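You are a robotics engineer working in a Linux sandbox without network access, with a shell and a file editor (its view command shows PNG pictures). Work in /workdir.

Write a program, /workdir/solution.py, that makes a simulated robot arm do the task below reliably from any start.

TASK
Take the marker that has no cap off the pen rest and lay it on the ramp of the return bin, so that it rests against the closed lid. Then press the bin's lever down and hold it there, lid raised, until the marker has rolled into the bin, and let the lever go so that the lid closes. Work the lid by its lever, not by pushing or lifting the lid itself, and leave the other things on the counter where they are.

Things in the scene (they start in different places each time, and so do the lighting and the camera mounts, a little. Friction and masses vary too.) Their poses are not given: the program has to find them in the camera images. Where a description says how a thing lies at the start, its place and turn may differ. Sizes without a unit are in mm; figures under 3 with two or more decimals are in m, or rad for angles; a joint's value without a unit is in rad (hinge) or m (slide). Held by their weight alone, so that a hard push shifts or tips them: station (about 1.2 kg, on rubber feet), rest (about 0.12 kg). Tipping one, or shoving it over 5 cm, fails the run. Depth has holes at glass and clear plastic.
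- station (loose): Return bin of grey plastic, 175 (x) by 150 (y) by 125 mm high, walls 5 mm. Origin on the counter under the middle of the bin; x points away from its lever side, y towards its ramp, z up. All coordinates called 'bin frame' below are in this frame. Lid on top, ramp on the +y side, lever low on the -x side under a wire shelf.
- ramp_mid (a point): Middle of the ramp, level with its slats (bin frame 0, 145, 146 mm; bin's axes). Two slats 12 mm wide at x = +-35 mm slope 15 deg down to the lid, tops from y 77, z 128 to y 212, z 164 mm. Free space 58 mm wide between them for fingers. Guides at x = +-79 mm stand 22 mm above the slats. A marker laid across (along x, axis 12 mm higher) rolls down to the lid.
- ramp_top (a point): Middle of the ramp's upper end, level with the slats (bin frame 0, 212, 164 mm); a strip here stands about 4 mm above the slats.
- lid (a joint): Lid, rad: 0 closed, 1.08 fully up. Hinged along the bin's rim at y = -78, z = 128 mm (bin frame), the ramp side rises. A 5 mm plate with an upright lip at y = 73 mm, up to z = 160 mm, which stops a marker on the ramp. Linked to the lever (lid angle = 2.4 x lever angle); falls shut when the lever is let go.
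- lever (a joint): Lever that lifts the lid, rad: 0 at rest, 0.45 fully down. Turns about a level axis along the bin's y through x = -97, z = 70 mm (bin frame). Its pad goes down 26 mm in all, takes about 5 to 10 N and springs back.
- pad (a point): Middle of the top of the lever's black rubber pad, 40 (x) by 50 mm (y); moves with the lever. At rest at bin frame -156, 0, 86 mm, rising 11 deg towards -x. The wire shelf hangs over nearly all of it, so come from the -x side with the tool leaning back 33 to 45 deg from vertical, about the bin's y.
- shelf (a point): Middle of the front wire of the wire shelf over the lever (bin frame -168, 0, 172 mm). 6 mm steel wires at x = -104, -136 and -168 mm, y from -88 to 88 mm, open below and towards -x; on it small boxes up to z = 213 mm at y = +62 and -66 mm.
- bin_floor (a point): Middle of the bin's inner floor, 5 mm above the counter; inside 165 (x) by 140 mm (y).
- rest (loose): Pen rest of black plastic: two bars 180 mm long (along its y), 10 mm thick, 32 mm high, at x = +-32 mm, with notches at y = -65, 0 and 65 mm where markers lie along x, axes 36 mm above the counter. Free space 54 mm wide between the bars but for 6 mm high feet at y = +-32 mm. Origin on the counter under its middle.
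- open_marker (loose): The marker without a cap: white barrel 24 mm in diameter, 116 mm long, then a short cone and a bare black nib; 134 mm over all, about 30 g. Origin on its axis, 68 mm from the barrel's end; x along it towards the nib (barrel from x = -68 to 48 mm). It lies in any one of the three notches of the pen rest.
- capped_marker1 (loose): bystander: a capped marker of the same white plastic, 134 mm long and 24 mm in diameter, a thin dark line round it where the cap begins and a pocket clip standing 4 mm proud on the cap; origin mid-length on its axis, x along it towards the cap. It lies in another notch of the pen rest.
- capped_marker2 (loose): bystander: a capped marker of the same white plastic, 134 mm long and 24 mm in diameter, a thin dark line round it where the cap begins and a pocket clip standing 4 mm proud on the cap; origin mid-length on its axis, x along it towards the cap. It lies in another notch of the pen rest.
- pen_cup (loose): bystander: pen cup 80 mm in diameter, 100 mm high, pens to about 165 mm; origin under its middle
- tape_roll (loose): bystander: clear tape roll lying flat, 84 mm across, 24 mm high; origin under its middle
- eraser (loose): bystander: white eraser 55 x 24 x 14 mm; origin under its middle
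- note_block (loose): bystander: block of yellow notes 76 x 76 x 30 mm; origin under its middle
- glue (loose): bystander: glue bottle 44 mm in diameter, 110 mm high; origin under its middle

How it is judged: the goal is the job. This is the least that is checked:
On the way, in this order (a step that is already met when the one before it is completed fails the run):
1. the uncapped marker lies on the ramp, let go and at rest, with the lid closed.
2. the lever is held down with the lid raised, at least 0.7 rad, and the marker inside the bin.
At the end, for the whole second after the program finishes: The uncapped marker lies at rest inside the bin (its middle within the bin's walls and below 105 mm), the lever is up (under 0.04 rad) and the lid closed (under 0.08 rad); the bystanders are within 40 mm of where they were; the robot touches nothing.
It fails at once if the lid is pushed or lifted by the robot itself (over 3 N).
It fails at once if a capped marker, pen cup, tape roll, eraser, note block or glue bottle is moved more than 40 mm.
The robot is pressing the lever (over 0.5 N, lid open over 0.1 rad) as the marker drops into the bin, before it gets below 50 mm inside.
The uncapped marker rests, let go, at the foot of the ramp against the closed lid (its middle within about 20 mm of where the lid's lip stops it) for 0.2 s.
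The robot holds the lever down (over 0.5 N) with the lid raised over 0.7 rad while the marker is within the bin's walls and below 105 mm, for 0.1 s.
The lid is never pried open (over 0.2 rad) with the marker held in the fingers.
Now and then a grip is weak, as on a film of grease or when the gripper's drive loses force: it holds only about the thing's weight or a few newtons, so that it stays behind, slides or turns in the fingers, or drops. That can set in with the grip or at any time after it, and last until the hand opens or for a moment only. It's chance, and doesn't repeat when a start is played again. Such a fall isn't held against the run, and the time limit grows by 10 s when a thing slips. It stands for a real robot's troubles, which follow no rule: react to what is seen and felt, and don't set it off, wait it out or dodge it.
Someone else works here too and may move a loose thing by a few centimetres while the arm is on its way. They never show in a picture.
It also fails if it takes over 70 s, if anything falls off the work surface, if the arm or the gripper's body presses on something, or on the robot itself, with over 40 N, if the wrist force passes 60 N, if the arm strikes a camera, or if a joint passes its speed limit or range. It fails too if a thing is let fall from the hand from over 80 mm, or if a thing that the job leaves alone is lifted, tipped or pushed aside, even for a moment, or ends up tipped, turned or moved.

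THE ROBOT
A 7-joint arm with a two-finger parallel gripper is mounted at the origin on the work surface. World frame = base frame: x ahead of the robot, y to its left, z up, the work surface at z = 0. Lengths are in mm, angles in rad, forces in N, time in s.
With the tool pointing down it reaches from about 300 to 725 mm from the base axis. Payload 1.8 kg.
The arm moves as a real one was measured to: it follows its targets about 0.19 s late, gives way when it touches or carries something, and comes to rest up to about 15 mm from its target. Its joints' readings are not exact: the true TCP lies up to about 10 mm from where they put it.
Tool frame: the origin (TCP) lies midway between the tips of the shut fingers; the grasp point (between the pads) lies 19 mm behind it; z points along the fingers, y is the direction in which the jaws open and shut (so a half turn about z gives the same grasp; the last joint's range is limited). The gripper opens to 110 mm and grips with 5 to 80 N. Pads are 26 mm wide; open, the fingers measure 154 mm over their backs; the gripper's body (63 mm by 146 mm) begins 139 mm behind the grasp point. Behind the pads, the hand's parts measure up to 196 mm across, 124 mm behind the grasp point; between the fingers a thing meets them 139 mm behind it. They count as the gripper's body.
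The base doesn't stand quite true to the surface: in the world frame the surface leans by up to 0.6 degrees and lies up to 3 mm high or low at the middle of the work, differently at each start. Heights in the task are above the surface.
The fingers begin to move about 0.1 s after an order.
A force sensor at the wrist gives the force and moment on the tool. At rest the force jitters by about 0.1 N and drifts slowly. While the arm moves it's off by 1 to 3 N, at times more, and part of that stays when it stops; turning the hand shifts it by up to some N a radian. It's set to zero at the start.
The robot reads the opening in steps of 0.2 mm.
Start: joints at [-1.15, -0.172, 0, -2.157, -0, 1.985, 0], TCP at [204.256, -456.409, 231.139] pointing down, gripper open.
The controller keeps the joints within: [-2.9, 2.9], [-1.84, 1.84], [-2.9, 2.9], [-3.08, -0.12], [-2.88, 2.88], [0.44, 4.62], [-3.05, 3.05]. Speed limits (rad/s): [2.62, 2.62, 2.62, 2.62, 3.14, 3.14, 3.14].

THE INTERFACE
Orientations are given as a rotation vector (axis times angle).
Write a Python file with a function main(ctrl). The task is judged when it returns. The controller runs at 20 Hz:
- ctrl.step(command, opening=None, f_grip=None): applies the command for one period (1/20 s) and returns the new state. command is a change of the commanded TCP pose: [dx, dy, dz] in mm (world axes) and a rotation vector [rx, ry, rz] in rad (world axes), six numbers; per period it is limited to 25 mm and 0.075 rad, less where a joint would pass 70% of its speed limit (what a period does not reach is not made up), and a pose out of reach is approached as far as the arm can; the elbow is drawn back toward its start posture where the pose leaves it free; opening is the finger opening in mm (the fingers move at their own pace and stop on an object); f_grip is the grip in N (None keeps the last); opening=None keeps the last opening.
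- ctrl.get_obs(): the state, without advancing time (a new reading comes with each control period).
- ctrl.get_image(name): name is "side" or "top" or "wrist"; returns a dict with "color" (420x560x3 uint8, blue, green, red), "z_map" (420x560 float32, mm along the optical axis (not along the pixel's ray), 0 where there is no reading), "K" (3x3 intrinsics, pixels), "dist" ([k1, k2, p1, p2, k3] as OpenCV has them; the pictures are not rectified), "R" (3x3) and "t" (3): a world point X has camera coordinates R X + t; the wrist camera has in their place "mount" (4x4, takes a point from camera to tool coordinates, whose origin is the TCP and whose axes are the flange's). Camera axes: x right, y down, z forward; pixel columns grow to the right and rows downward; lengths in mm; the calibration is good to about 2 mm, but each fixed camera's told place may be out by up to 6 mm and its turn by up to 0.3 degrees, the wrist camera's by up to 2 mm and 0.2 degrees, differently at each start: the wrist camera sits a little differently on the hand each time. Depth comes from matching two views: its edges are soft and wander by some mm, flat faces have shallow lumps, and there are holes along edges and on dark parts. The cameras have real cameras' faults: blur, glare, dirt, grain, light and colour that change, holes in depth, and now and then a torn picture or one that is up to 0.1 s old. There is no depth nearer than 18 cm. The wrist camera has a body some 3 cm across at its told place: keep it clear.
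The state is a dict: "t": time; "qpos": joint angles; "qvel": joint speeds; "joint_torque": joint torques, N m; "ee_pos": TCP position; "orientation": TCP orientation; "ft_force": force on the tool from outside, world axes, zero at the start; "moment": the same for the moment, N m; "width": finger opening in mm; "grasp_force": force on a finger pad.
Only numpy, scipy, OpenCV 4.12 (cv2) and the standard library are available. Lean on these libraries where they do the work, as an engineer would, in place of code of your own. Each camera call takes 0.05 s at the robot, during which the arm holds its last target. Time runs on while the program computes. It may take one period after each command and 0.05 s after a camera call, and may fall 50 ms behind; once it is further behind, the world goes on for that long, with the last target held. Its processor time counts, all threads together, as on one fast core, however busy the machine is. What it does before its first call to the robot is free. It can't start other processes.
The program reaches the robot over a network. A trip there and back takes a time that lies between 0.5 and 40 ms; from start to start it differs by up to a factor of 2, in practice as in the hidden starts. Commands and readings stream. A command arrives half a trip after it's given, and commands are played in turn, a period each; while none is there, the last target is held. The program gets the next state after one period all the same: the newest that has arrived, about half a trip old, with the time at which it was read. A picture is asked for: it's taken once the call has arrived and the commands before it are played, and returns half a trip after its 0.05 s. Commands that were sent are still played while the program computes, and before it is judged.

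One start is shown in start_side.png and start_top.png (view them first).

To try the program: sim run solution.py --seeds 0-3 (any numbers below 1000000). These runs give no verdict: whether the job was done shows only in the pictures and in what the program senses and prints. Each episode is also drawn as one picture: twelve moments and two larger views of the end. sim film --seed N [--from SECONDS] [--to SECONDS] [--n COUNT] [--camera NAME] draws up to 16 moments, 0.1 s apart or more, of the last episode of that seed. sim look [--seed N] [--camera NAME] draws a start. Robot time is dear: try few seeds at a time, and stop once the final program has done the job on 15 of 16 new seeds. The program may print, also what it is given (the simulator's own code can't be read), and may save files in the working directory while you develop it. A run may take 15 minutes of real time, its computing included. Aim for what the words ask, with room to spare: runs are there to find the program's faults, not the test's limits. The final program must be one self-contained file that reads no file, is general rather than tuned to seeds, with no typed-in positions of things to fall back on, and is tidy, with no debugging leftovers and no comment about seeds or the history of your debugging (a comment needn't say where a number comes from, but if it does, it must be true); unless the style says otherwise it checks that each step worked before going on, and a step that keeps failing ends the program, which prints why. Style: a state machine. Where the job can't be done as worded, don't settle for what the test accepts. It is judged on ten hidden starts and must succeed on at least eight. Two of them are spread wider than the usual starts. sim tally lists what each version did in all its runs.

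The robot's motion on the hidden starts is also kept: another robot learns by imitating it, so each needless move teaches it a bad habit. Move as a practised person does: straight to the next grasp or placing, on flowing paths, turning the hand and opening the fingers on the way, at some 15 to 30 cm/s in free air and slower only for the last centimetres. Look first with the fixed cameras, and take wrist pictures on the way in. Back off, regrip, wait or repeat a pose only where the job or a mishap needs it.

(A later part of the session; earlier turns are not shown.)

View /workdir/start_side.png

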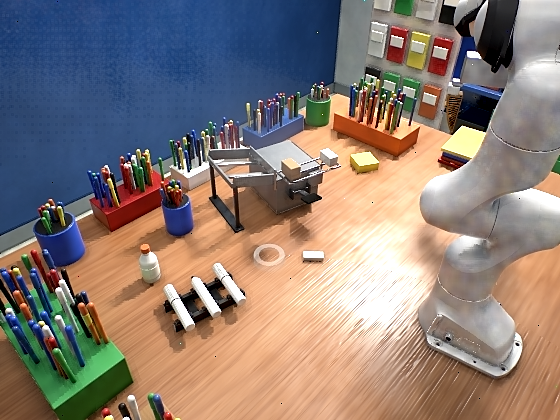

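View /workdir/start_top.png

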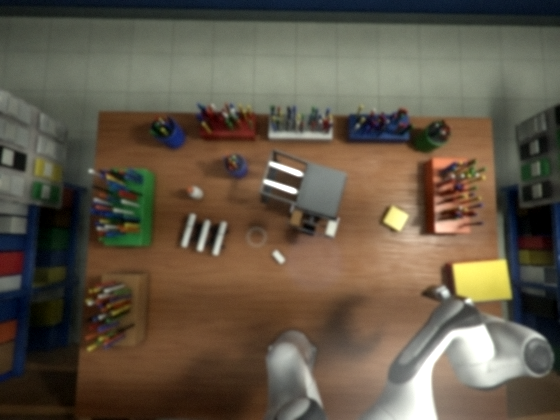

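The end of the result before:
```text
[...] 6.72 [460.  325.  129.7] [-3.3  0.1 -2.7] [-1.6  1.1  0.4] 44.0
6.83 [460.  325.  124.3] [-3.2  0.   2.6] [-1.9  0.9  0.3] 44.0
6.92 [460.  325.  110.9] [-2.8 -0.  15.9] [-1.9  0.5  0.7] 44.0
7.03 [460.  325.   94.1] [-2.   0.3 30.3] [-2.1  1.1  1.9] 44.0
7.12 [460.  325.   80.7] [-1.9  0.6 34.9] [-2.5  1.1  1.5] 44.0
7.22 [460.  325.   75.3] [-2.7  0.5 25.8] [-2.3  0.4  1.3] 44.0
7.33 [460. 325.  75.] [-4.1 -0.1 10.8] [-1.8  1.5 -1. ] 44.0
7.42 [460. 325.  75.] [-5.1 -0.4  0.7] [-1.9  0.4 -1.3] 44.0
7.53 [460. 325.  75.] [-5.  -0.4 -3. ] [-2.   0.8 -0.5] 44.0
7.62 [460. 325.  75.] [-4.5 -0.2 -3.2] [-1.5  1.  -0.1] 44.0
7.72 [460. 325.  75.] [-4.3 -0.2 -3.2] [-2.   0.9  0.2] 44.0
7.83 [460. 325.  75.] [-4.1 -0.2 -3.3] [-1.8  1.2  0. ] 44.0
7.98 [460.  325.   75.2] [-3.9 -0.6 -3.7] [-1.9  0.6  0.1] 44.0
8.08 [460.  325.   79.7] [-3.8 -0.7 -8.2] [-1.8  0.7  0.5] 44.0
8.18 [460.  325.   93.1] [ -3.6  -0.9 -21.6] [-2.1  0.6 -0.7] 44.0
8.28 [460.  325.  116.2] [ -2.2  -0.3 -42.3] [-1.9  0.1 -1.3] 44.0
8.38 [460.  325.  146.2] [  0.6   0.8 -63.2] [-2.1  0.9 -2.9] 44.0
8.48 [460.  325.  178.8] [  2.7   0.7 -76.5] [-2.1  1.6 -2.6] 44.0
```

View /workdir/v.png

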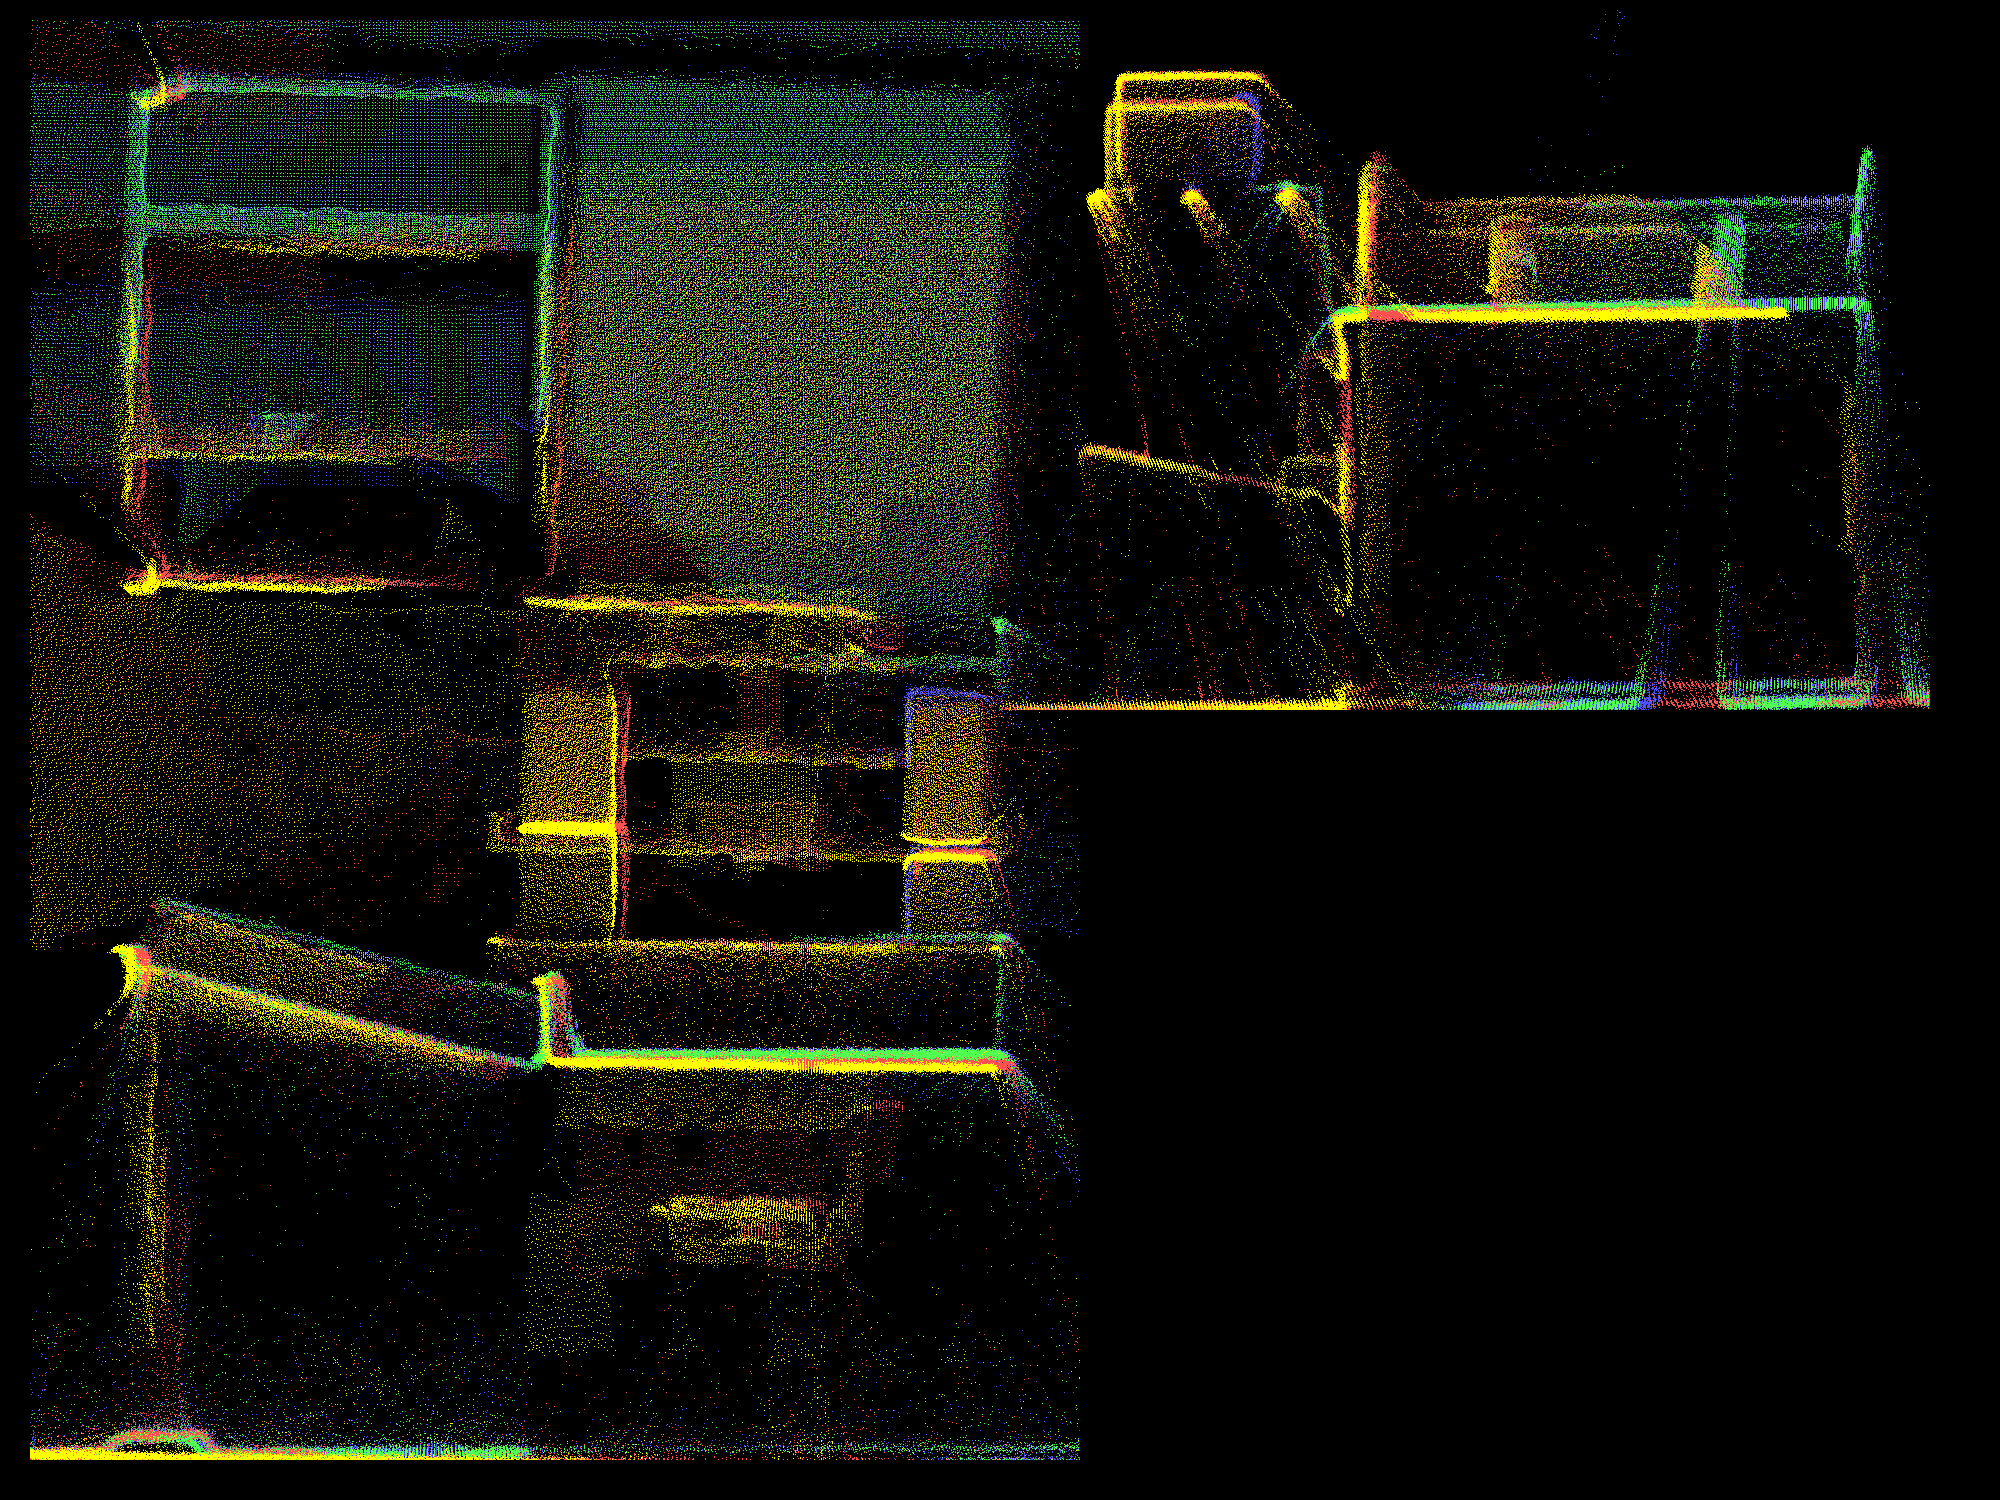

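```bash
cd /workdir; cat > p1.py <<'E'
"""Return the uncapped marker: pen rest -> ramp of the bin -> lever -> lid closed.

The fixed cameras give the layout; the wrist camera refines it on the way in.
Lengths are in mm, angles in rad, forces in N. A hand pose is (x, y, z, yaw, lean).
"""
from collections import deque
from dataclasses import dataclass

import cv2
import numpy as np
from scipy.spatial.transform import Rotation

cv2.setNumThreads(1)

PERIOD = 0.05
UP = np.array([0.0, 0.0, 1.0])

# Marker and pen rest.
RADIUS = 12.0
LENGTH = 134.0
WHITE_LENGTH = 125.0            # barrel and cone, without the nib
REST_PITCH = 65.0
REST_AXIS_HEIGHT = 36.0

# Bin, in its own frame.
RAMP_SLOPE = np.radians(15.0)
LID_HINGE = np.array([0.0, -78.0, 128.0])
LID_TOP = 130.5
RAMP_FOOT_Y = 87.5              # axis of a marker that rests against the lip


def rot_z(angle):
    c, s = np.cos(angle), np.sin(angle)
    return np.array([[c, -s, 0.0], [s, c, 0.0], [0.0, 0.0, 1.0]])


def unit(v):
    return v / max(np.linalg.norm(v), 1e-9)


def thin(points, count):
    """At most `count` of the points, evenly picked."""
    return points[np.linspace(0, len(points) - 1, min(count, len(points))).astype(int)]


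def slat_height(y):
    return 128.0 + (y - 77.0) * np.tan(RAMP_SLOPE)


# ---------------------------------------------------------------- pictures

class View:
    """A picture as a coloured point cloud, levelled so that z is height above the counter."""

    _rays = {}

    def __init__(self, image, tcp=None, tool=None, opening=0.0):
        self.image, self.opening = image, opening
        self.on_wrist = tcp is not None
        stride = 2 if self.on_wrist else 1
        if self.on_wrist:
            rot, eye = tool @ image["mount"][:3, :3], tcp + tool @ image["mount"][:3, 3]
        else:
            rot, eye = image["R"].T, -image["R"].T @ image["t"]
        depth = np.ascontiguousarray(image["z_map"][::stride, ::stride])
        self.colour = np.ascontiguousarray(image["color"][::stride, ::stride])
        local = self._pixel_rays(stride) * depth[..., None]
        self.valid = (depth > 0) & ~self._smeared(depth, stride)

        sparse = local[::4, ::4][self.valid[::4, ::4]] @ rot.T + eye
        plane, on_counter = self._fit_counter(sparse)
        self.brightness = np.median(self.colour[::4, ::4][self.valid[::4, ::4]][on_counter, 1])
        pivot = tcp if self.on_wrist else np.append(sparse[on_counter, :2].mean(0), 0.0)
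        self.floor = plane @ [pivot[0], pivot[1], 1.0]
        level = Rotation.from_rotvec([-plane[1], plane[0], 0.0]).as_matrix()
        self.rot = level @ rot
        self.eye = level @ (eye - pivot) + pivot - self.floor * UP
        self.points = cv2.transform(local, np.c_[self.rot, self.eye])
        if self.on_wrist:
            self.tcp, self.tool = tcp - self.floor * UP, level @ tool
            self.in_tool = cv2.transform(local, image["mount"][:3])
            x, y, z = np.moveaxis(self.in_tool, -1, 0)
            self.valid &= ~((abs(x) < 18) & (z < 6) & (abs(y) > opening / 2 - 3) & (abs(y) < opening / 2 + 35))

    def _pixel_rays(self, stride):
        key = (self.image["K"].tobytes(), stride)
        if key not in self._rays:
            rows, cols = self.image["z_map"].shape
            pixels = np.stack(np.meshgrid(np.arange(0, cols, stride), np.arange(0, rows, stride)), -1)
            xy = cv2.undistortPoints(pixels.reshape(-1, 1, 2).astype(np.float32), self.image["K"], self.image["dist"])
            self._rays[key] = np.dstack([xy.reshape(pixels.shape), np.ones(pixels.shape[:2], np.float32)])
        return self._rays[key]

    def _smeared(self, depth, stride):
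        """Pixels strung out along the ray between an edge and what lies behind it."""
        kernel = np.ones((3, 3), np.uint8)
        spread = cv2.dilate(depth, kernel) - cv2.erode(np.where(depth > 0, depth, np.float32(1e4)), kernel)
        return spread > 10.0 * stride * depth / self.image["K"][0, 0]

    @staticmethod
    def _fit_counter(points):
        """Plane z = a x + b y + c through the counter, and which points lie on it."""
        design = np.c_[points[:, :2], np.ones(len(points))]
        plane = np.zeros(3)
        for tolerance in (35.0, 14.0, 7.0, 4.0):
            near = abs(points[:, 2] - design @ plane) < tolerance
            if near.sum() < 60:
                raise BadPicture
            plane = np.linalg.lstsq(design[near], points[near, 2], rcond=None)[0]
        return plane, near

    def project(self, points):
        local = (points - self.eye) @ self.rot
        pixels, _ = cv2.projectPoints(local, np.zeros(3), np.zeros(3), self.image["K"], self.image["dist"])
        return pixels[:, 0]

    def sees(self, points):
        """Which points are in the picture and not behind the fingers."""
        rows, cols = self.image["z_map"].shape
        u, v = self.project(points).T
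        seen = (u > 3) & (u < cols - 4) & (v > 3) & (v < rows - 4)
        if self.on_wrist:
            eye = self.image["mount"][:3, 3]
            ray = (points - self.tcp) @ self.tool - eye
            for face in (14.0, 0.0, -14.0):
                share = (face - eye[0]) / np.minimum(ray[:, 0], -1e-6)
                y, z = abs(eye[1] + share * ray[:, 1]), eye[2] + share * ray[:, 2]
                finger = (z < 3) & (y > self.opening / 2 - 2) & (y < self.opening / 2 + 8 - 0.6 * z)
                seen &= ~((share < 1) & (finger | (z < -130)))
        return seen

    def sample(self, points):
        """Brightness of the picture at the given points."""
        pixels = self.project(points).astype(np.float32)[None]
        return cv2.remap(self.image["color"], pixels, None, cv2.INTER_LINEAR)[0].mean(1)


class BadPicture(Exception):
    """The counter cannot be made out in a picture."""


# ---------------------------------------------------------------- the bin

class BinModel:
    """Signed distance to the bin with its lid closed, on a grid in the bin frame."""

    CELL = 2.0
    LOW = np.array([-200.0, -110.0, 50.0])
    SHAPE = np.array([156, 176, 94])

    def __init__(self):
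        axes = [(low + self.CELL * np.arange(n)).astype(np.float32) for low, n in zip(self.LOW, self.SHAPE)]
        x, y, z = np.meshgrid(*axes, indexing="ij", sparse=True)

        def box(a, b, c, half):
            q = [abs(v) - h for v, h in zip((a, b, c), half)]
            outside = np.sqrt(sum(np.maximum(v, 0) ** 2 for v in q))
            return outside + np.minimum(np.maximum(np.maximum(q[0], q[1]), q[2]), 0)

        def turned(a, b, angle):
            c, s = float(np.cos(angle)), float(np.sin(angle))
            return c * a + s * b, c * b - s * a

        along, above = turned(y - 145, z - 146, RAMP_SLOPE)
        pad_x, pad_z = turned(x + 156, z - 86, np.radians(-11))
        parts = [
            box(x, y, z, (87.5, 75, LID_TOP)),                      # bin and lid
            box(x, y - 73, z - 145, (86, 2, 15)),                   # lip
            box(abs(x) - 35, along, above + 3, (6, 70, 3)),         # slats
            box(abs(x) - 79, along, above - 8, (2, 70, 14)),        # guides
            box(x, y - 214, z - 162, (81, 3, 6)),                   # strip at the top of the ramp
            box(pad_x, y, pad_z + 3, (20, 25, 3)),                  # pad
            box(x + 136, y - 62, z - 194, (24, 16, 19)),            # boxes on the shelf
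            box(x + 138, y + 66, z - 189, (25, 14, 14)),
            box(x + 136, abs(y) - 88, z - 172, (32, 0, 0)) - 3,     # wires
            *(box(x - wire, y, z - 172, (0, 88, 0)) - 3 for wire in (-104, -136, -168)),
        ]
        field = parts[0]
        for part in parts[1:]:
            field = np.minimum(field, part)
        self.field = field.astype(np.float32).ravel()
        self.normals = np.stack(np.gradient(field, self.CELL), -1).astype(np.float32).reshape(-1, 3)

    def _cells(self, local):
        index = np.clip(np.rint((local - self.LOW) / self.CELL), 0, self.SHAPE - 1)
        flat = index @ [self.SHAPE[1] * self.SHAPE[2], self.SHAPE[2], 1]
        return flat.astype(int), local - self.LOW - self.CELL * index

    def distance(self, local):
        return self.field[self._cells(local)[0]]

    def fit(self, view, pose, search):
        """Bin pose (x, y, z, yaw) that explains the view, starting from `pose`; None if none does."""
        keep = view.valid & (view.points[..., 2] > 65) & (view.points[..., 2] < 225)
        if view.on_wrist:
            keep &= ~((abs(view.in_tool[..., 1]) < 17) & (view.in_tool[..., 2] < 12))    # a held marker
        points = view.points[keep]
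        local = to_bin(pose, points)
        near = (abs(local[:, 0] + 44) < 132 + search) & (abs(local[:, 1] - 64) < 156 + search)
        if near.sum() < 400:
            return None
        points = points[near]
        on_lid = abs(points[:, 2] - LID_TOP) < 5
        points = np.vstack([thin(points[~on_lid], 900), thin(points[on_lid], 300)]).astype(float)

        pose = self._search(thin(points, 220), pose, search)
        for scale in np.array([3.0, 2.5, 2.0, 1.5, 1.2, 1.0, 1.0, 1.0]) * (2.5 if view.on_wrist else 5.0):
            local = to_bin(pose, points)
            cell, offset = self._cells(local)
            normal = self.normals[cell]
            error = self.field[cell] + (normal * offset).sum(1)
            facing = (normal * (to_bin(pose, view.eye) - local)).sum(1) > 0
            weight = facing / (1 + (error / scale) ** 2) ** 2
            jacobian = np.c_[normal, (normal[:, 1] * local[:, 0] - normal[:, 0] * local[:, 1]) / 100]
            information = jacobian.T @ (jacobian * weight[:, None])
            step = np.linalg.solve(information + 2 * np.eye(4), jacobian.T @ (weight * error))
            pose = pose + np.append(rot_z(pose[3]) @ step[:3], step[3] / 100)
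        self.q=(np.mean(abs(error) < 1.6 * scale),np.linalg.eigvalsh(information)[0])
        if np.mean(abs(error) < 1.6 * scale) < 0.6 or np.linalg.eigvalsh(information)[0] < 6:
            return None
        return pose

    def _search(self, points, pose, reach):
        """The best of a grid of poses around `pose`."""
        span = np.arange(-reach, reach + 1, 8.0)
        shifts = np.stack(np.meshgrid(span, span, [0.0]), -1).reshape(-1, 3)
        best = (np.inf, pose)
        for turn in (0.0, -0.09, 0.09):
            turned = np.array([pose[0], pose[1], 0.0, pose[3] + turn])
            cost = np.minimum(abs(self.distance(to_bin(turned, points) - shifts[:, None])), 10).sum(1)
            if cost.min() < best[0]:
                best = (cost.min(), np.append(from_bin(turned, shifts[cost.argmin()]), turned[3]))
        return best[1]


def to_bin(pose, points):
    return (points - pose[:3]) @ rot_z(pose[3])


def from_bin(pose, local):
    return rot_z(pose[3]) @ np.asarray(local, float) + pose[:3]


# ---------------------------------------------------------------- the layout

class Layout:
    """Height maps of the counter within the arm's reach, from the fixed cameras."""

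    CELL = 6.0
    LOW = np.array([180.0, -570.0])
    SHAPE = (112, 190)

    def __init__(self, views):
        self.maps = []
        for view in views:
            points = view.points[view.image["z_map"] > 0]
            cell = np.rint((points[:, :2] - self.LOW) / self.CELL).astype(int)
            inside = (cell >= 0).all(1) & (cell < self.SHAPE).all(1) & (points[:, 2] < 260)
            heights = np.full(self.SHAPE, -99.0, np.float32)
            np.maximum.at(heights, tuple(cell[inside].T), points[inside, 2])
            self.maps.append(heights)

    def _layer(self, low, high):
        """Per camera +1 where the height is in the band, -1 where it is not, 0 where unseen."""
        return sum(np.where((h > low) & (h < high), 1.0, -1.0 * (h > -50)) for h in self.maps).astype(np.float32)

    def _match(self, layers, templates, yaws, radius):
        """Pose (x, y, 0, yaw) at which the templates fit the layers best, and its score."""
        span = np.arange(-radius, radius + 1, self.CELL)
        grid = np.stack(np.meshgrid(span, span, indexing="ij"), -1)
        best = (-np.inf, None)
        for yaw in yaws:
            x, y = np.moveaxis(grid @ rot_z(yaw)[:2, :2], -1, 0)
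            score = sum(cv2.filter2D(layer, -1, template.astype(np.float32), borderType=cv2.BORDER_CONSTANT)
                        for layer, template in zip(layers, templates(x, y)))
            _, peak, _, (col, row) = cv2.minMaxLoc(score)
            if peak > best[0]:
                best = (peak, np.r_[self.LOW + self.CELL * np.array([row, col]), 0.0, yaw])
        return best

    def find_bin(self):
        def templates(x, y):
            lid = (abs(x) < 88) & (abs(y) < 76)
            boxes = (abs(x + 136) < 25) & (abs(abs(y + 2) - 64) < 18)
            return lid / lid.sum(), 0.5 * boxes / boxes.sum()

        layers = self._layer(116, 150), np.maximum(self._layer(190, 228), 0)
        score, pose = self._match(layers, templates, np.radians(np.arange(-80, 81, 8)), 186)
        self.q=score
        return pose if score > 0.8 else None

    def find_rest(self):
        def templates(x, y):
            across = abs((y + REST_PITCH / 2) % REST_PITCH - REST_PITCH / 2)
            markers = (abs(x) < 62) & (abs(y) < 90) & (across < 12)
            gaps = (abs(x) < 90) & (abs(y) < 110) & ((abs(x) > 74) | ((across > 22) & (abs(abs(x) - 32) > 10)))
            return [markers / markers.sum() - gaps / gaps.sum()]

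        score, pose = self._match([self._layer(24, 62)], templates, np.radians(np.arange(-90, 90, 10)), 138)
        self.q=score
        return pose if score > 1.3 else None

    def tallest(self, start, end, radius):
        """Height of the tallest thing within `radius` of the line between two places."""
        mask = np.zeros(self.SHAPE, np.uint8)
        a, b = (tuple(int(v) for v in np.rint((p[:2] - self.LOW) / self.CELL)[::-1]) for p in (start, end))
        cv2.line(mask, a, b, 1, int(2 * radius / self.CELL))
        return max(float(h[mask > 0].max(initial=0.0)) for h in self.maps)


# ---------------------------------------------------------------- markers

@dataclass
class Stick:
    """A white bar of a marker's size."""
    centre: np.ndarray
    axis: np.ndarray
    points: np.ndarray
    cap_line: float = 0.0       # depth of the darkest ring, as a share of the barrel's brightness
    nib: int = 0                # +1 or -1: the end of the axis at which a cone was seen
    whole: bool = False         # the stretch where a cap would begin was in view

    @property
    def uncapped(self):
        return self.cap_line < 0.1 and (self.nib != 0 or self.whole)


def white_patches(view, keep):
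    """Point sets of the connected white patches that stand above the counter."""
    blue, green, red = cv2.split(cv2.blur(view.colour, (2, 2)) if view.on_wrist else view.colour)
    darkest, brightest = np.minimum(np.minimum(blue, green), red), np.maximum(np.maximum(blue, green), red)
    white = (darkest > 0.6 * brightest) & (green > min(0.95 * view.brightness, 190))
    raised = white & view.valid & (view.points[..., 2] > 7) & keep
    mask = cv2.morphologyEx(raised.astype(np.uint8), cv2.MORPH_CLOSE, np.ones((3, 3), np.uint8))
    mask |= white & (view.image["z_map"][::2, ::2] == 0 if view.on_wrist else False) & (cv2.dilate(mask, np.ones((7, 7), np.uint8)) > 0)
    count, labels = cv2.connectedComponents(mask)
    points, labels = view.points[raised], labels[raised]
    sizes = np.bincount(labels, minlength=count)
    return [points[labels == i].astype(float) for i in np.flatnonzero(sizes >= 60)]


def split_axis(points, centre, axis):
    """Each point's place along an axis, and its offset from it."""
    along = (points - centre) @ axis
    return along, points - centre - along[:, None] * axis


def best_line(points):
    """The line through two of the points that has the most points close to it."""
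    sample = thin(points, 150)
    pairs = np.random.default_rng(0).integers(len(sample), size=(2, 80))
    origin, axis = sample[pairs[0]], sample[pairs[1]] - sample[pairs[0]]
    axis /= np.linalg.norm(axis, axis=1, keepdims=True) + 1e-9
    offset = sample - origin[:, None]
    away = (offset ** 2).sum(2) - np.einsum("ijk,ik->ij", offset, axis) ** 2
    best = np.maximum(1 - away / 16.0 ** 2, 0).sum(1).argmax()
    centre, axis = origin[best], axis[best]
    for _ in range(2):
        close = np.linalg.norm(split_axis(points, centre, axis)[1], axis=1) < 17
        centre = points[close].mean(0)
        axis = np.linalg.eigh(np.cov(points[close].T))[1][:, 2] if close.sum() > 3 else axis
    return centre, axis, close


def fit_barrel(points, centre, axis):
    """Refine the axis of a cylinder of the marker's radius; also gives the typical error."""
    points = thin(points, 300)
    for scale in (5.0, 3.0, 2.0, 1.5, 1.5):
        along, offset = split_axis(points, centre, axis)
        distance = np.linalg.norm(offset, axis=1) + 1e-9
        normal, error = offset / distance[:, None], distance - RADIUS
        jacobian = np.c_[normal, normal * along[:, None] / 50]
        weighted = jacobian.T / (1 + (error / scale) ** 2) ** 2
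        step = np.linalg.solve(weighted @ jacobian + 0.5 * np.eye(6), weighted @ error)
        centre, axis = centre + step[:3], unit(axis + step[3:] / 50)
    return centre, axis, np.median(abs(error))


def read_cap_line(view, stick):
    """Look along the barrel for the dark ring at which a cap begins."""
    across = unit(np.cross(stick.axis, view.eye - stick.centre))
    spine = stick.centre + RADIUS * np.cross(across, stick.axis) + np.arange(-36.0, 37.0)[:, None] * stick.axis
    seen = view.sees(spine - 7 * across) & view.sees(spine + 7 * across)
    profile = np.mean([view.sample(spine + side * across) for side in (-5, -2.5, 0, 2.5, 5)], axis=0)
    dip = 1 - profile[6:-6] / np.maximum(np.minimum(profile[:-12], profile[12:]), 1)
    usable = seen[:-12] & seen[6:-6] & seen[12:]
    stick.cap_line = dip[usable].max(initial=0.0)
    stick.whole = usable[8:-8].all()


def measure_stick(view, points, centre, axis):
    """Turn white points along a line into a Stick; None if they are not shaped like a marker."""
    sight = unit(view.eye - centre)
    centre = centre + 9.0 * unit(np.cross(np.cross(sight, axis), axis))
    if view.on_wrist:
        centre, axis, error = fit_barrel(points, centre, axis)
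        if error > 2.0:
            return None
        axis = axis * np.sign(axis @ view.tool[:, 0])
    along, offset = split_axis(points, centre, axis)
    low, high = np.percentile(along, [0.3, 99.7])
    side = offset @ unit(np.cross(axis, sight))
    width = np.ptp(np.percentile(side, [3, 97]))
    if not (25 < high - low < LENGTH + 22 and 13 < width < 32):
        return None

    stick = Stick(centre + axis * (low + high) / 2, axis, points)
    stick.dbg=[high-low,width]
    complete = high - low > 112
    if view.on_wrist:
        def tapers(end):
            return np.ptp(side[abs(along - end) < 2.5]) < 0.72 * width

        def in_view(end):
            return view.sees(centre + np.outer(end + np.array([-6.0, 0.0, 6.0]), axis)).all()
        stick.dbg+=[np.ptp(side[abs(along - e) < 2.5])/width for e in (low,high)]+[error]
        if not in_view(high):
            return None
        if tapers(high):
            stick.nib = 1
            stick.centre = centre + axis * (high - WHITE_LENGTH + LENGTH / 2)
        else:
            stick.nib = -1 if complete and high - low < 129 and in_view(low) and tapers(low) else 0
            stick.centre = centre + axis * (high - LENGTH / 2)
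    elif not complete:
        return None
    read_cap_line(view, stick)
    return stick


def find_sticks(view, keep):
    sticks = []
    for points in white_patches(view, keep):
        for _ in range(2):
            centre, axis, close = best_line(points)
            stick = measure_stick(view, points[close], centre, axis) if close.sum() >= 60 else None
            if stick is not None:
                sticks.append(stick)
            points = points[~close]
            if len(points) < max(60, 0.4 * close.sum()):
                break
    return sticks
E
cat > t1.py <<'E'
from p1 import *
import pickle,glob,time
np.set_printoptions(precision=2,suppress=True,linewidth=200)
t=time.time();M=BinModel();print(time.time()-t)
def wv(im,a,b):
    w=np.clip(1-0.035/(b['t']-a['t']),0,1)
    Ra,Rb=Rotation.from_rotvec(a['orientation']),Rotation.from_rotvec(b['orientation'])
    return View(im,a['ee_pos']+w*(b['ee_pos']-a['ee_pos']),(Rotation.from_rotvec(w*(Rb*Ra.inv()).as_rotvec())*Ra).as_matrix(),b['width'])
def ps(v,keep):
    for s in find_sticks(v,keep): print('      ',s.centre,s.axis,'line %.2f'%s.cap_line,s.nib,s.whole,np.array(s.dbg),'UNC' if s.uncapped else '')
if __name__=='__main__':
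  for f in sorted(glob.glob('data/[fg]*')):
    d=pickle.load(open(f,'rb'));t=time.process_time();vs=[View(d[n]) for n in('top','side')];L=Layout(vs)
    b=L.find_bin();q=L.q;r=L.find_rest();print(b,q,r,L.q,time.process_time()-t)
    for v in vs: print('   ',M.fit(v,b,16),M.q)
    ps(vs[1],(vs[1].points[...,2]<70)&(np.linalg.norm(vs[1].points[...,:2]-r[:2],axis=2)<140))
  for f in sorted(glob.glob('data/e*')):
    d=pickle.load(open(f,'rb'));b=np.r_[d['st'][1:3],0,d['st'][3]]
    for tag,im,a,c in d['pics'][:-1]:
        t=time.process_time();v=wv(im,a,c);t1=time.process_time();M.q=0;p=M.fit(v,b,40);t2=time.process_time();print(tag,v.floor.round(1),p,M.q,t1-t,t2-t1)
        if tag[0]=='r': ps(v,v.points[...,2]<70);print('      ',time.process_time()-t2)
E
export OMP_NUM_THREADS=1 OPENBLAS_NUM_THREADS=1; python3 t1.py
```

```text
1.298253059387207
[642. -66.   0.   0.] 2.1689419746398926 [480. 342.   0.   0.] 3.377565383911133 0.932582332
    [641.55 -65.29   4.18  -0.14] (np.float64(0.7549371633752244), np.float64(6.097022185823519))
    [638.85 -69.31   3.08  -0.03] (np.float64(0.8383333333333334), np.float64(49.56292439026003))
       [473.36 274.59  33.31] [-1.    0.01 -0.02] line 0.38 0 True [135.02  18.76] 
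       [475.75 338.85  36.08] [-1.    0.01 -0.06] line 0.43 0 True [125.27  19.51] 
       [476.84 404.56  33.78] [-1.    0.08  0.03] line 0.00 0 True [118.71  20.95] UNC
[ 594. -120.    0.    0.] 2.1329779624938965 [396.   390.     0.     0.17] 3.36452054977417 0.7883341150000001
    [ 595.42 -125.26    4.28   -0.01] (np.float64(0.7875), np.float64(14.325671349985198))
    [ 589.32 -115.99    2.34   -0.  ] (np.float64(0.8441666666666666), np.float64(48.294281730247185))
       [408.32 331.68  33.33] [-0.96 -0.27  0.01] line 0.42 0 True [122.92  20.17] 
       [390.07 393.38  32.66] [-0.97 -0.24  0.04] line 0.00 0 True [131.91  20.41] UNC
       [373.52 457.06  33.46] [-0.96 -0.26 -0.02] line 0.47 0 True [130.87  20.92] 
[ 666.   -132.      0.     -0.28] 1.9477033615112305 [456.   324.     0.     0.17] 3.5546023845672607 0.6113020940000005
    [ 657.12 -128.05    3.47   -0.19] (np.float64(0.7151411462788708), np.float64(17.764649820435448))
    [ 659.6  -117.25    3.13   -0.22] (np.float64(0.7891666666666667), np.float64(60.43661834393622))
       [464.23 264.78  32.03] [-0.98 -0.21 -0.02] line 0.00 0 True [116.19  17.44] UNC
       [452.77 328.73  32.37] [-0.97 -0.23 -0.05] line 0.24 0 True [122.48  17.9 ] 
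       [444.27 391.72  33.89] [-0.97 -0.24 -0.02] line 0.30 0 True [137.94  19.34] 
[ 570.   -240.      0.     -0.14] 1.8247483968734741 [402. 246.   0.   0.] 3.509521484375 0.5879755699999993
    [ 567.78 -249.2     2.95   -0.18] (np.float64(0.8), np.float64(16.913992579390307))
    [ 561.98 -232.72    0.49   -0.14] (np.float64(0.8241666666666667), np.float64(56.48442963243129))
       [398.41 187.08  34.81] [-1.    0.07 -0.03] line 0.52 0 True [129.96  18.05] 
       [406.31 251.58  31.59] [-1.    0.06  0.01] line 0.48 0 True [138.35  14.58] 
       [404.16 316.39  34.25] [-1.    0.1   0.02] line 0.03 0 True [128.03  18.5 ] UNC
[ 588.   -180.      0.     -0.28] 1.973368525505066 [396.   318.     0.    -0.17] 3.397509813308716 0.6141775039999997
    [ 587.18 -176.83    3.98   -0.29] (np.float64(0.7666666666666667), np.float64(10.525972912890424))
    [ 596.22 -175.55    4.71   -0.29] (np.float64(0.8258333333333333), np.float64(67.19877085506533))
       [400.22 316.55  32.44] [-0.99  0.17 -0.04] line 0.00 0 True [123.84  22.49] UNC
       [415.63 380.95  33.19] [-0.99  0.15 -0.05] line 0.36 0 True [134.46  19.29] 
[ 630.   -282.      0.     -0.28] 1.892088532447815 [420.   186.     0.     0.17] 3.589841604232788 0.5903117309999999
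    [ 623.34 -275.39    3.18   -0.19] (np.float64(0.7008333333333333), np.float64(9.280324688190666))
    [ 625.8  -269.95   -3.33   -0.23] (np.float64(0.765), np.float64(41.56030082084422))
       [430.99 128.47  30.54] [-0.98 -0.2  -0.02] line 0.00 0 True [129.19  16.8 ] UNC
       [418.08 190.36  32.77] [-0.98 -0.21 -0.  ] line 0.41 0 True [132.12  19.33] 
       [405.29 255.56  32.85] [-0.97 -0.25 -0.04] line 0.37 0 True [131.55  20.99] 
[ 648.   -114.      0.     -0.28] 1.9597563743591309 [462.   294.     0.    -0.17] 3.555471897125244 0.5868204020000007
    [ 641.4  -105.49    4.76   -0.19] (np.float64(0.7616666666666667), np.float64(10.080391435720985))
    [ 652.99 -105.95    1.43   -0.2 ] (np.float64(0.7725), np.float64(49.72451799697328))
       [449.16 228.88  30.97] [-0.99  0.16 -0.01] line 0.02 0 True [120.31  20.7 ] UNC
       [463.91 292.76  32.76] [-0.99  0.15 -0.05] line 0.29 0 True [131.97  20.47] 
       [474.2  356.75  32.34] [-0.99  0.14 -0.  ] line 0.43 0 True [132.23  20.1 ] 
[654.   -84.     0.    -0.28] 2.1230428218841553 [426.   384.     0.    -0.17] 3.1257710456848145 0.6073546670000001
    [654.39 -79.02   4.62  -0.3 ] (np.float64(0.8108333333333333), np.float64(9.086837329635163))
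    [648.15 -74.11   1.91  -0.18] (np.float64(0.7775), np.float64(41.97886170143694))
       [402.86 320.69  34.01] [-0.97  0.24  0.  ] line 0.42 0 True [132.15  21.53] 
       [417.22 383.96  32.03] [-0.97  0.24  0.07] line 0.00 0 True [127.29  20.1 ] UNC
       [436.07 446.51  32.7 ] [-0.97  0.23  0.04] line 0.51 0 True [135.53  19.57] 
[636.   -36.     0.    -0.28] 2.1967737674713135 [444. 366.   0.   0.] 3.41605544090271 0.6135727060000002
    None (np.float64(0.7716666666666666), np.float64(5.729464554896664))
    [627.01 -38.24   3.31  -0.26] (np.float64(0.6675), np.float64(47.434457162084655))
       [434.12 301.35  32.61] [-1.    0.06  0.05] line 0.02 0 True [124.41  19.82] UNC
       [439.93 366.27  35.33] [-1.    0.05  0.  ] line 0.48 0 True [127.1   19.99] 
       [447.31 431.41  35.54] [-1.    0.06 -0.  ] line 0.45 0 True [127.92  20.58] 
[ 588. -258.    0.    0.] 1.9616144895553589 [390.   222.     0.     0.17] 3.2287633419036865 0.617054490000001
    [ 592.07 -255.9     4.55    0.02] (np.float64(0.8025), np.float64(13.240152459988153))
    [ 593.44 -259.23    4.2     0.04] (np.float64(0.8408333333333333), np.float64(51.524758402676916))
       [395.66 218.78  32.02] [-0.99 -0.15  0.06] line 0.64 0 True [135.98  20.1 ] 
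       [384.76 283.51  33.38] [-0.99 -0.14  0.03] line 0.56 0 True [129.46  20.11] 
[ 618.   -216.      0.     -0.28] 2.0364723205566406 [444.   300.     0.     0.17] 3.5193183422088623 0.6205382130000014
    [ 620.15 -216.71    2.71   -0.27] (np.float64(0.731128074639525), np.float64(22.040485387429154))
    [ 612.55 -218.8     2.54   -0.28] (np.float64(0.785), np.float64(52.49784647763995))
       [450.31 235.23  32.33] [-0.99 -0.15  0.  ] line 0.38 0 True [132.67  17.21] 
       [436.46 296.48  31.69] [-0.99 -0.15 -0.01] line 0.00 0 True [130.88  18.1 ] UNC
       [428.44 360.42  33.3 ] [-0.99 -0.15  0.04] line 0.38 0 True [136.71  20.94] 
r230mv 8.3 [ 568.86 -250.98    2.74   -0.19] (np.float64(0.9575), np.float64(12.879233928576216)) 0.009418300000000102 0.01015185700000032
       0.0020684790000000675
r230mv 7.8 [ 574.7  -227.12    1.02   -0.15] (np.float64(0.8563995837669095), np.float64(22.620967364932767)) 0.003343720000000161 0.009728836999999046
       [353.26   8.98   3.32] [ 0.95 -0.31  0.  ] line 0.14 0 False [54.37 22.66  1.04  0.88  1.02] 
       0.00931769299999985
r230mv 8.2 None (np.float64(0.9577777777777777), np.float64(1.6352460808035254)) 0.004770652000001263 0.008832492999999886
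       [350.55  -5.69   1.96] [ 0.93 -0.36  0.03] line 0.07 0 True [52.06 21.42  0.95  0.92  0.81] UNC
       [405.1  180.37  36.4 ] [ 1.   -0.07  0.03] line 0.20 0 True [127.74  20.4    1.03   0.96   0.73] 
       [409.7  245.02  36.09] [ 1.   -0.07  0.02] line 0.13 0 True [128.27  20.52   0.81   1.     0.7 ] 
       0.021374741999999003
r230mv 8.2 [ 569.54 -247.01   -0.02   -0.15] (np.float64(0.7136514983351832), np.float64(9.184937584480013)) 0.0034567070000015576 0.009304865999999024
       [404.33 179.32  35.98] [ 1.   -0.08  0.01] line 0.14 0 True [125.3   19.96   0.86   0.79   0.75] 
       [410.4  244.63  35.96] [ 1.   -0.08  0.  ] line 0.13 0 True [128.48  20.54   0.81   0.85   0.72] 
       [419.72 309.01  35.85] [ 1.   -0.08  0.  ] line 0.01 1 True [123.57  21.18   0.73   0.19   0.65] UNC
       [350.76  -7.48   1.36] [ 0.94 -0.34  0.04] line 0.18 0 True [53.06 23.6   0.65  0.97  1.19] 
       0.02578046200000017
r230 8.5 None 0 0.0031937710000011776 0.0005889789999997674
       [609.72 358.16  74.28] [ 0.04 -0.11 -0.99] line 0.00 0 False [58.51 23.48  0.34  1.    0.64] 
       [415.39 303.91  35.62] [ 0.99 -0.11 -0.  ] line 0.01 1 True [112.2   20.59   0.92   0.44   0.62] UNC
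       [407.32 239.61  35.88] [ 1.   -0.09  0.02] line 0.18 0 True [113.55  20.24   0.97   0.91   0.68] 
       [401.52 173.75  35.81] [ 1.   -0.09  0.01] line 0.17 0 True [123.78  20.14   0.48   1.02   0.81] 
       [345.85 -14.18   2.87] [ 0.95 -0.31  0.01] line 0.20 0 True [54.55 19.59  0.38  0.73  0.89] 
       0.025985852999999892
r130mv 7.5 None 0 0.0033281170000005744 0.0006351070000008008
       [609.39 359.33  73.54] [ 0.07 -0.14 -0.99] line 0.00 0 False [62.8  23.06  0.25  0.73  0.9 ] 
       [407.6  240.04  36.04] [ 1.   -0.08  0.01] line 0.20 0 True [110.01  20.53   0.94   0.78   0.67] 
       [401.36 174.1   35.9 ] [ 0.99 -0.1   0.02] line 0.22 0 True [118.11  20.11   0.97   0.9    0.76] 
       [416.73 304.17  35.62] [ 1.   -0.09 -0.  ] line 0.01 1 True [109.23  20.99   0.9    0.33   0.66] UNC
       [347.04 -10.86   3.49] [ 0.93 -0.37 -0.01] line 0.15 0 True [52.53 18.73  0.88  0.82  1.04] 
       0.025228484999999523
r130 8.9 None 0 0.0030846799999988406 0.0003329250000003725
       [416.73 305.31  35.91] [ 1.   -0.09 -0.01] line 0.00 1 False [87.86 20.43  1.07  0.41  0.53] UNC
       [408.27 241.1   35.61] [ 1.   -0.09  0.02] line 0.21 0 True [96.15 20.38  0.2   0.76  0.65] 
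       [401.83 175.87  35.6 ] [ 1.   -0.09  0.02] line 0.27 0 False [100.31  20.18   0.29   0.93   0.56] 
       [345.95 -13.65   2.67] [ 0.96 -0.28  0.01] line 0.18 0 True [55.71 18.17  0.51  0.85  1.14] 
       0.020613776999999445
r75 9.1 None 0 0.0029912050000007184 0.0003516589999996711
       [407.74 242.13  35.61] [ 0.99 -0.1   0.01] line 0.31 0 True [96.52 20.35  0.25  1.04  0.61] 
       [415.82 306.4   35.76] [ 1.   -0.08 -0.01] line 0.01 1 False [77.83 19.6   0.37  0.41  0.47] UNC
       [402.48 176.62  35.6 ] [ 1.   -0.09  0.02] line 0.35 0 False [89.91 19.79  0.25  0.98  0.6 ] 
       0.017789147000000227
s250mv 7.9 [ 564.51 -261.74    1.95   -0.2 ] (np.float64(0.9633333333333334), np.float64(27.101378445870978)) 0.0028801729999994308 0.009251346000000993
s250 8.2 [ 565.63 -251.72    2.29   -0.19] (np.float64(0.94), np.float64(109.25599830456636)) 0.0027282040000002894 0.009173984999998552
s200 8.4 [ 566.28 -251.78    1.94   -0.2 ] (np.float64(0.9475), np.float64(47.88744764487976)) 0.0027220999999997275 0.009152195000000418
l240 7.3 [ 566.46 -255.45    2.28   -0.18] (np.float64(0.9166666666666666), np.float64(56.047402631924314)) 0.002665420999999668 0.009139326999999753
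l165 7.2 [ 567.56 -251.94    2.25   -0.18] (np.float64(0.9108333333333334), np.float64(51.773785551518934)) 0.0026434980000011876 0.009819422999999716
l118 7.4 [ 568.79 -250.02    2.05   -0.17] (np.float64(0.8941666666666667), np.float64(54.918016493529805)) 0.002615801000001028 0.00919566900000035
r230mv 4.8 None (np.float64(0.8414839797639123), np.float64(1.7324464732993867)) 0.0035196460000008756 0.00789827399999865
       [395.29 -36.78   1.83] [0.92 0.39 0.03] line 0.30 0 True [55.72 21.88  0.76  0.75  0.98] 
       0.006244777000000923
r230mv 6.0 None (np.float64(0.9791044776119403), np.float64(1.2565078390388806)) 0.002871150999999017 0.007627816999999482
       [391.79 -32.85   2.75] [0.94 0.35 0.01] line 0.40 0 True [53.36 22.4   0.87  0.93  0.86] 
       0.00900510000000132
r230mv 7.9 [ 666.63 -127.6    -0.36   -0.21] (np.float64(0.9266826923076923), np.float64(7.552795798455464)) 0.0030512869999999026 0.008668831999999682
       [475.53 257.45  35.21] [ 0.98  0.2  -0.  ] line 0.00 1 True [122.41  19.48   0.98   0.34   0.72] UNC
       [460.27 321.04  35.7 ] [0.98 0.21 0.02] line 0.31 0 True [128.43  19.37   0.84   0.85   0.87] 
       [392.87 -34.09   3.24] [ 0.94  0.34 -0.  ] line 0.43 0 True [52.13 22.19  0.8   0.94  1.03] 
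       0.019902849000001055
r230mv 8.9 None (np.float64(0.9977777777777778), np.float64(3.8541103427364716)) 0.0032076790000008515 0.009373928000000475
       [475.82 257.35  35.57] [ 0.98  0.18 -0.  ] line 0.00 1 True [122.44  19.75   0.87   0.22   0.58] UNC
       [459.74 320.09  35.72] [0.98 0.2  0.02] line 0.31 0 True [128.05  19.88   0.74   0.9    0.74] 
       [448.6  383.71  35.49] [0.98 0.19 0.01] line 0.31 0 True [129.06  20.23   1.01   1.02   0.78] 
       [393.31 -34.49   3.52] [ 0.93  0.37 -0.01] line 0.41 0 True [58.13 21.54  0.74  0.83  1.13] 
       0.021902393999999603
r230 10.9 None 0 0.0033941679999998087 0.0006696010000002417
       [596.73 411.79  54.37] [ 0.42 -0.91  0.03] line 0.04 1 True [37.74 16.39  0.48  0.43  1.95] UNC
       [446.94 380.63  35.48] [0.98 0.18 0.01] line 0.32 -1 True [127.34  19.86   0.36   0.9    0.79] 
       [458.54 316.42  35.55] [0.99 0.17 0.01] line 0.34 0 True [100.34  19.46   0.74   0.94   0.64] 
       [473.55 253.46  35.41] [ 0.98  0.18 -0.01] line 0.00 1 True [115.95  20.14   0.24   0.35   0.68] UNC
       [397.18 -35.36   3.04] [0.91 0.41 0.  ] line 0.24 1 False [58.18 17.86  0.5   0.61  0.96] 
       0.025966236000000364
r130mv 9.9 None 0 0.003248748000000745 0.0006604909999996522
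       [608.13 379.66  14.45] [ 0.19 -0.12  0.97] line 0.11 1 True [54.94 21.3   0.11  0.24  0.63] 
       [447.29 380.58  35.56] [0.99 0.17 0.01] line 0.37 0 True [129.29  20.46   0.35   0.98   0.74] 
       [458.66 316.51  35.61] [0.99 0.17 0.01] line 0.34 0 True [101.4   20.12   0.71   1.01   0.6 ] 
       [472.61 253.35  35.44] [ 0.98  0.17 -0.  ] line 0.00 1 True [111.69  19.59   0.74   0.35   0.7 ] UNC
       [395.43 -32.96   2.85] [0.94 0.34 0.01] line 0.27 1 False [56.29 18.15  0.72  0.71  1.  ] 
       0.02536390100000041
r130 10.7 None 0 0.002995859999998629 0.000778415000000976
       [448.79 382.43  35.44] [0.99 0.17 0.01] line 0.44 0 False [82.34 20.53  0.95  0.88  0.76] 
       [460.79 318.42  35.26] [0.98 0.18 0.03] line 0.47 0 True [82.81 20.35  0.1   0.99  0.64] 
       [474.89 255.12  35.38] [0.98 0.18 0.  ] line 0.00 1 False [97.2  20.38  0.35  0.33  0.59] UNC
       0.01869120699999982
r75 10.5 None 0 0.0030262049999993934 0.0005365249999993438
       [449.14 383.38  35.21] [0.98 0.19 0.02] line 0.51 0 False [73.82 20.51  0.42  0.97  0.73] 
       [461.34 319.55  35.41] [0.98 0.18 0.02] line 0.55 0 True [82.62 20.56  0.15  0.93  0.63] 
       [474.32 256.07  35.76] [ 0.98  0.19 -0.01] line 0.00 1 False [85.71 19.71  0.24  0.42  0.5 ] UNC
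       0.016083394000000695
s250mv 11.3 [ 660.06 -140.96    0.98   -0.25] (np.float64(0.9541666666666667), np.float64(42.820199805907706)) 0.003027346999999736 0.009718664999999405
s250 11.7 [ 664.8  -136.3     1.07   -0.26] (np.float64(0.9391666666666667), np.float64(114.63551172845814)) 0.0027520600000006112 0.009833447000000106
s200 11.5 [ 667.04 -136.65    0.85   -0.25] (np.float64(0.9466666666666667), np.float64(16.63691302577537)) 0.002571821000000085 0.009981425999999516
l240 7.4 [ 663.47 -138.68    1.04   -0.23] (np.float64(0.9241666666666667), np.float64(47.55664408636853)) 0.0033381190000003613 0.010418192999999576
l165 7.0 [ 664.2  -132.48    1.09   -0.22] (np.float64(0.9225), np.float64(47.37281996897499)) 0.002959611999999723 0.009989119000000102
l118 6.9 [ 666.07 -131.28    1.28   -0.22] (np.float64(0.8783333333333333), np.float64(53.19784866045069)) 0.0030605179999998455 0.009991192000001092
```

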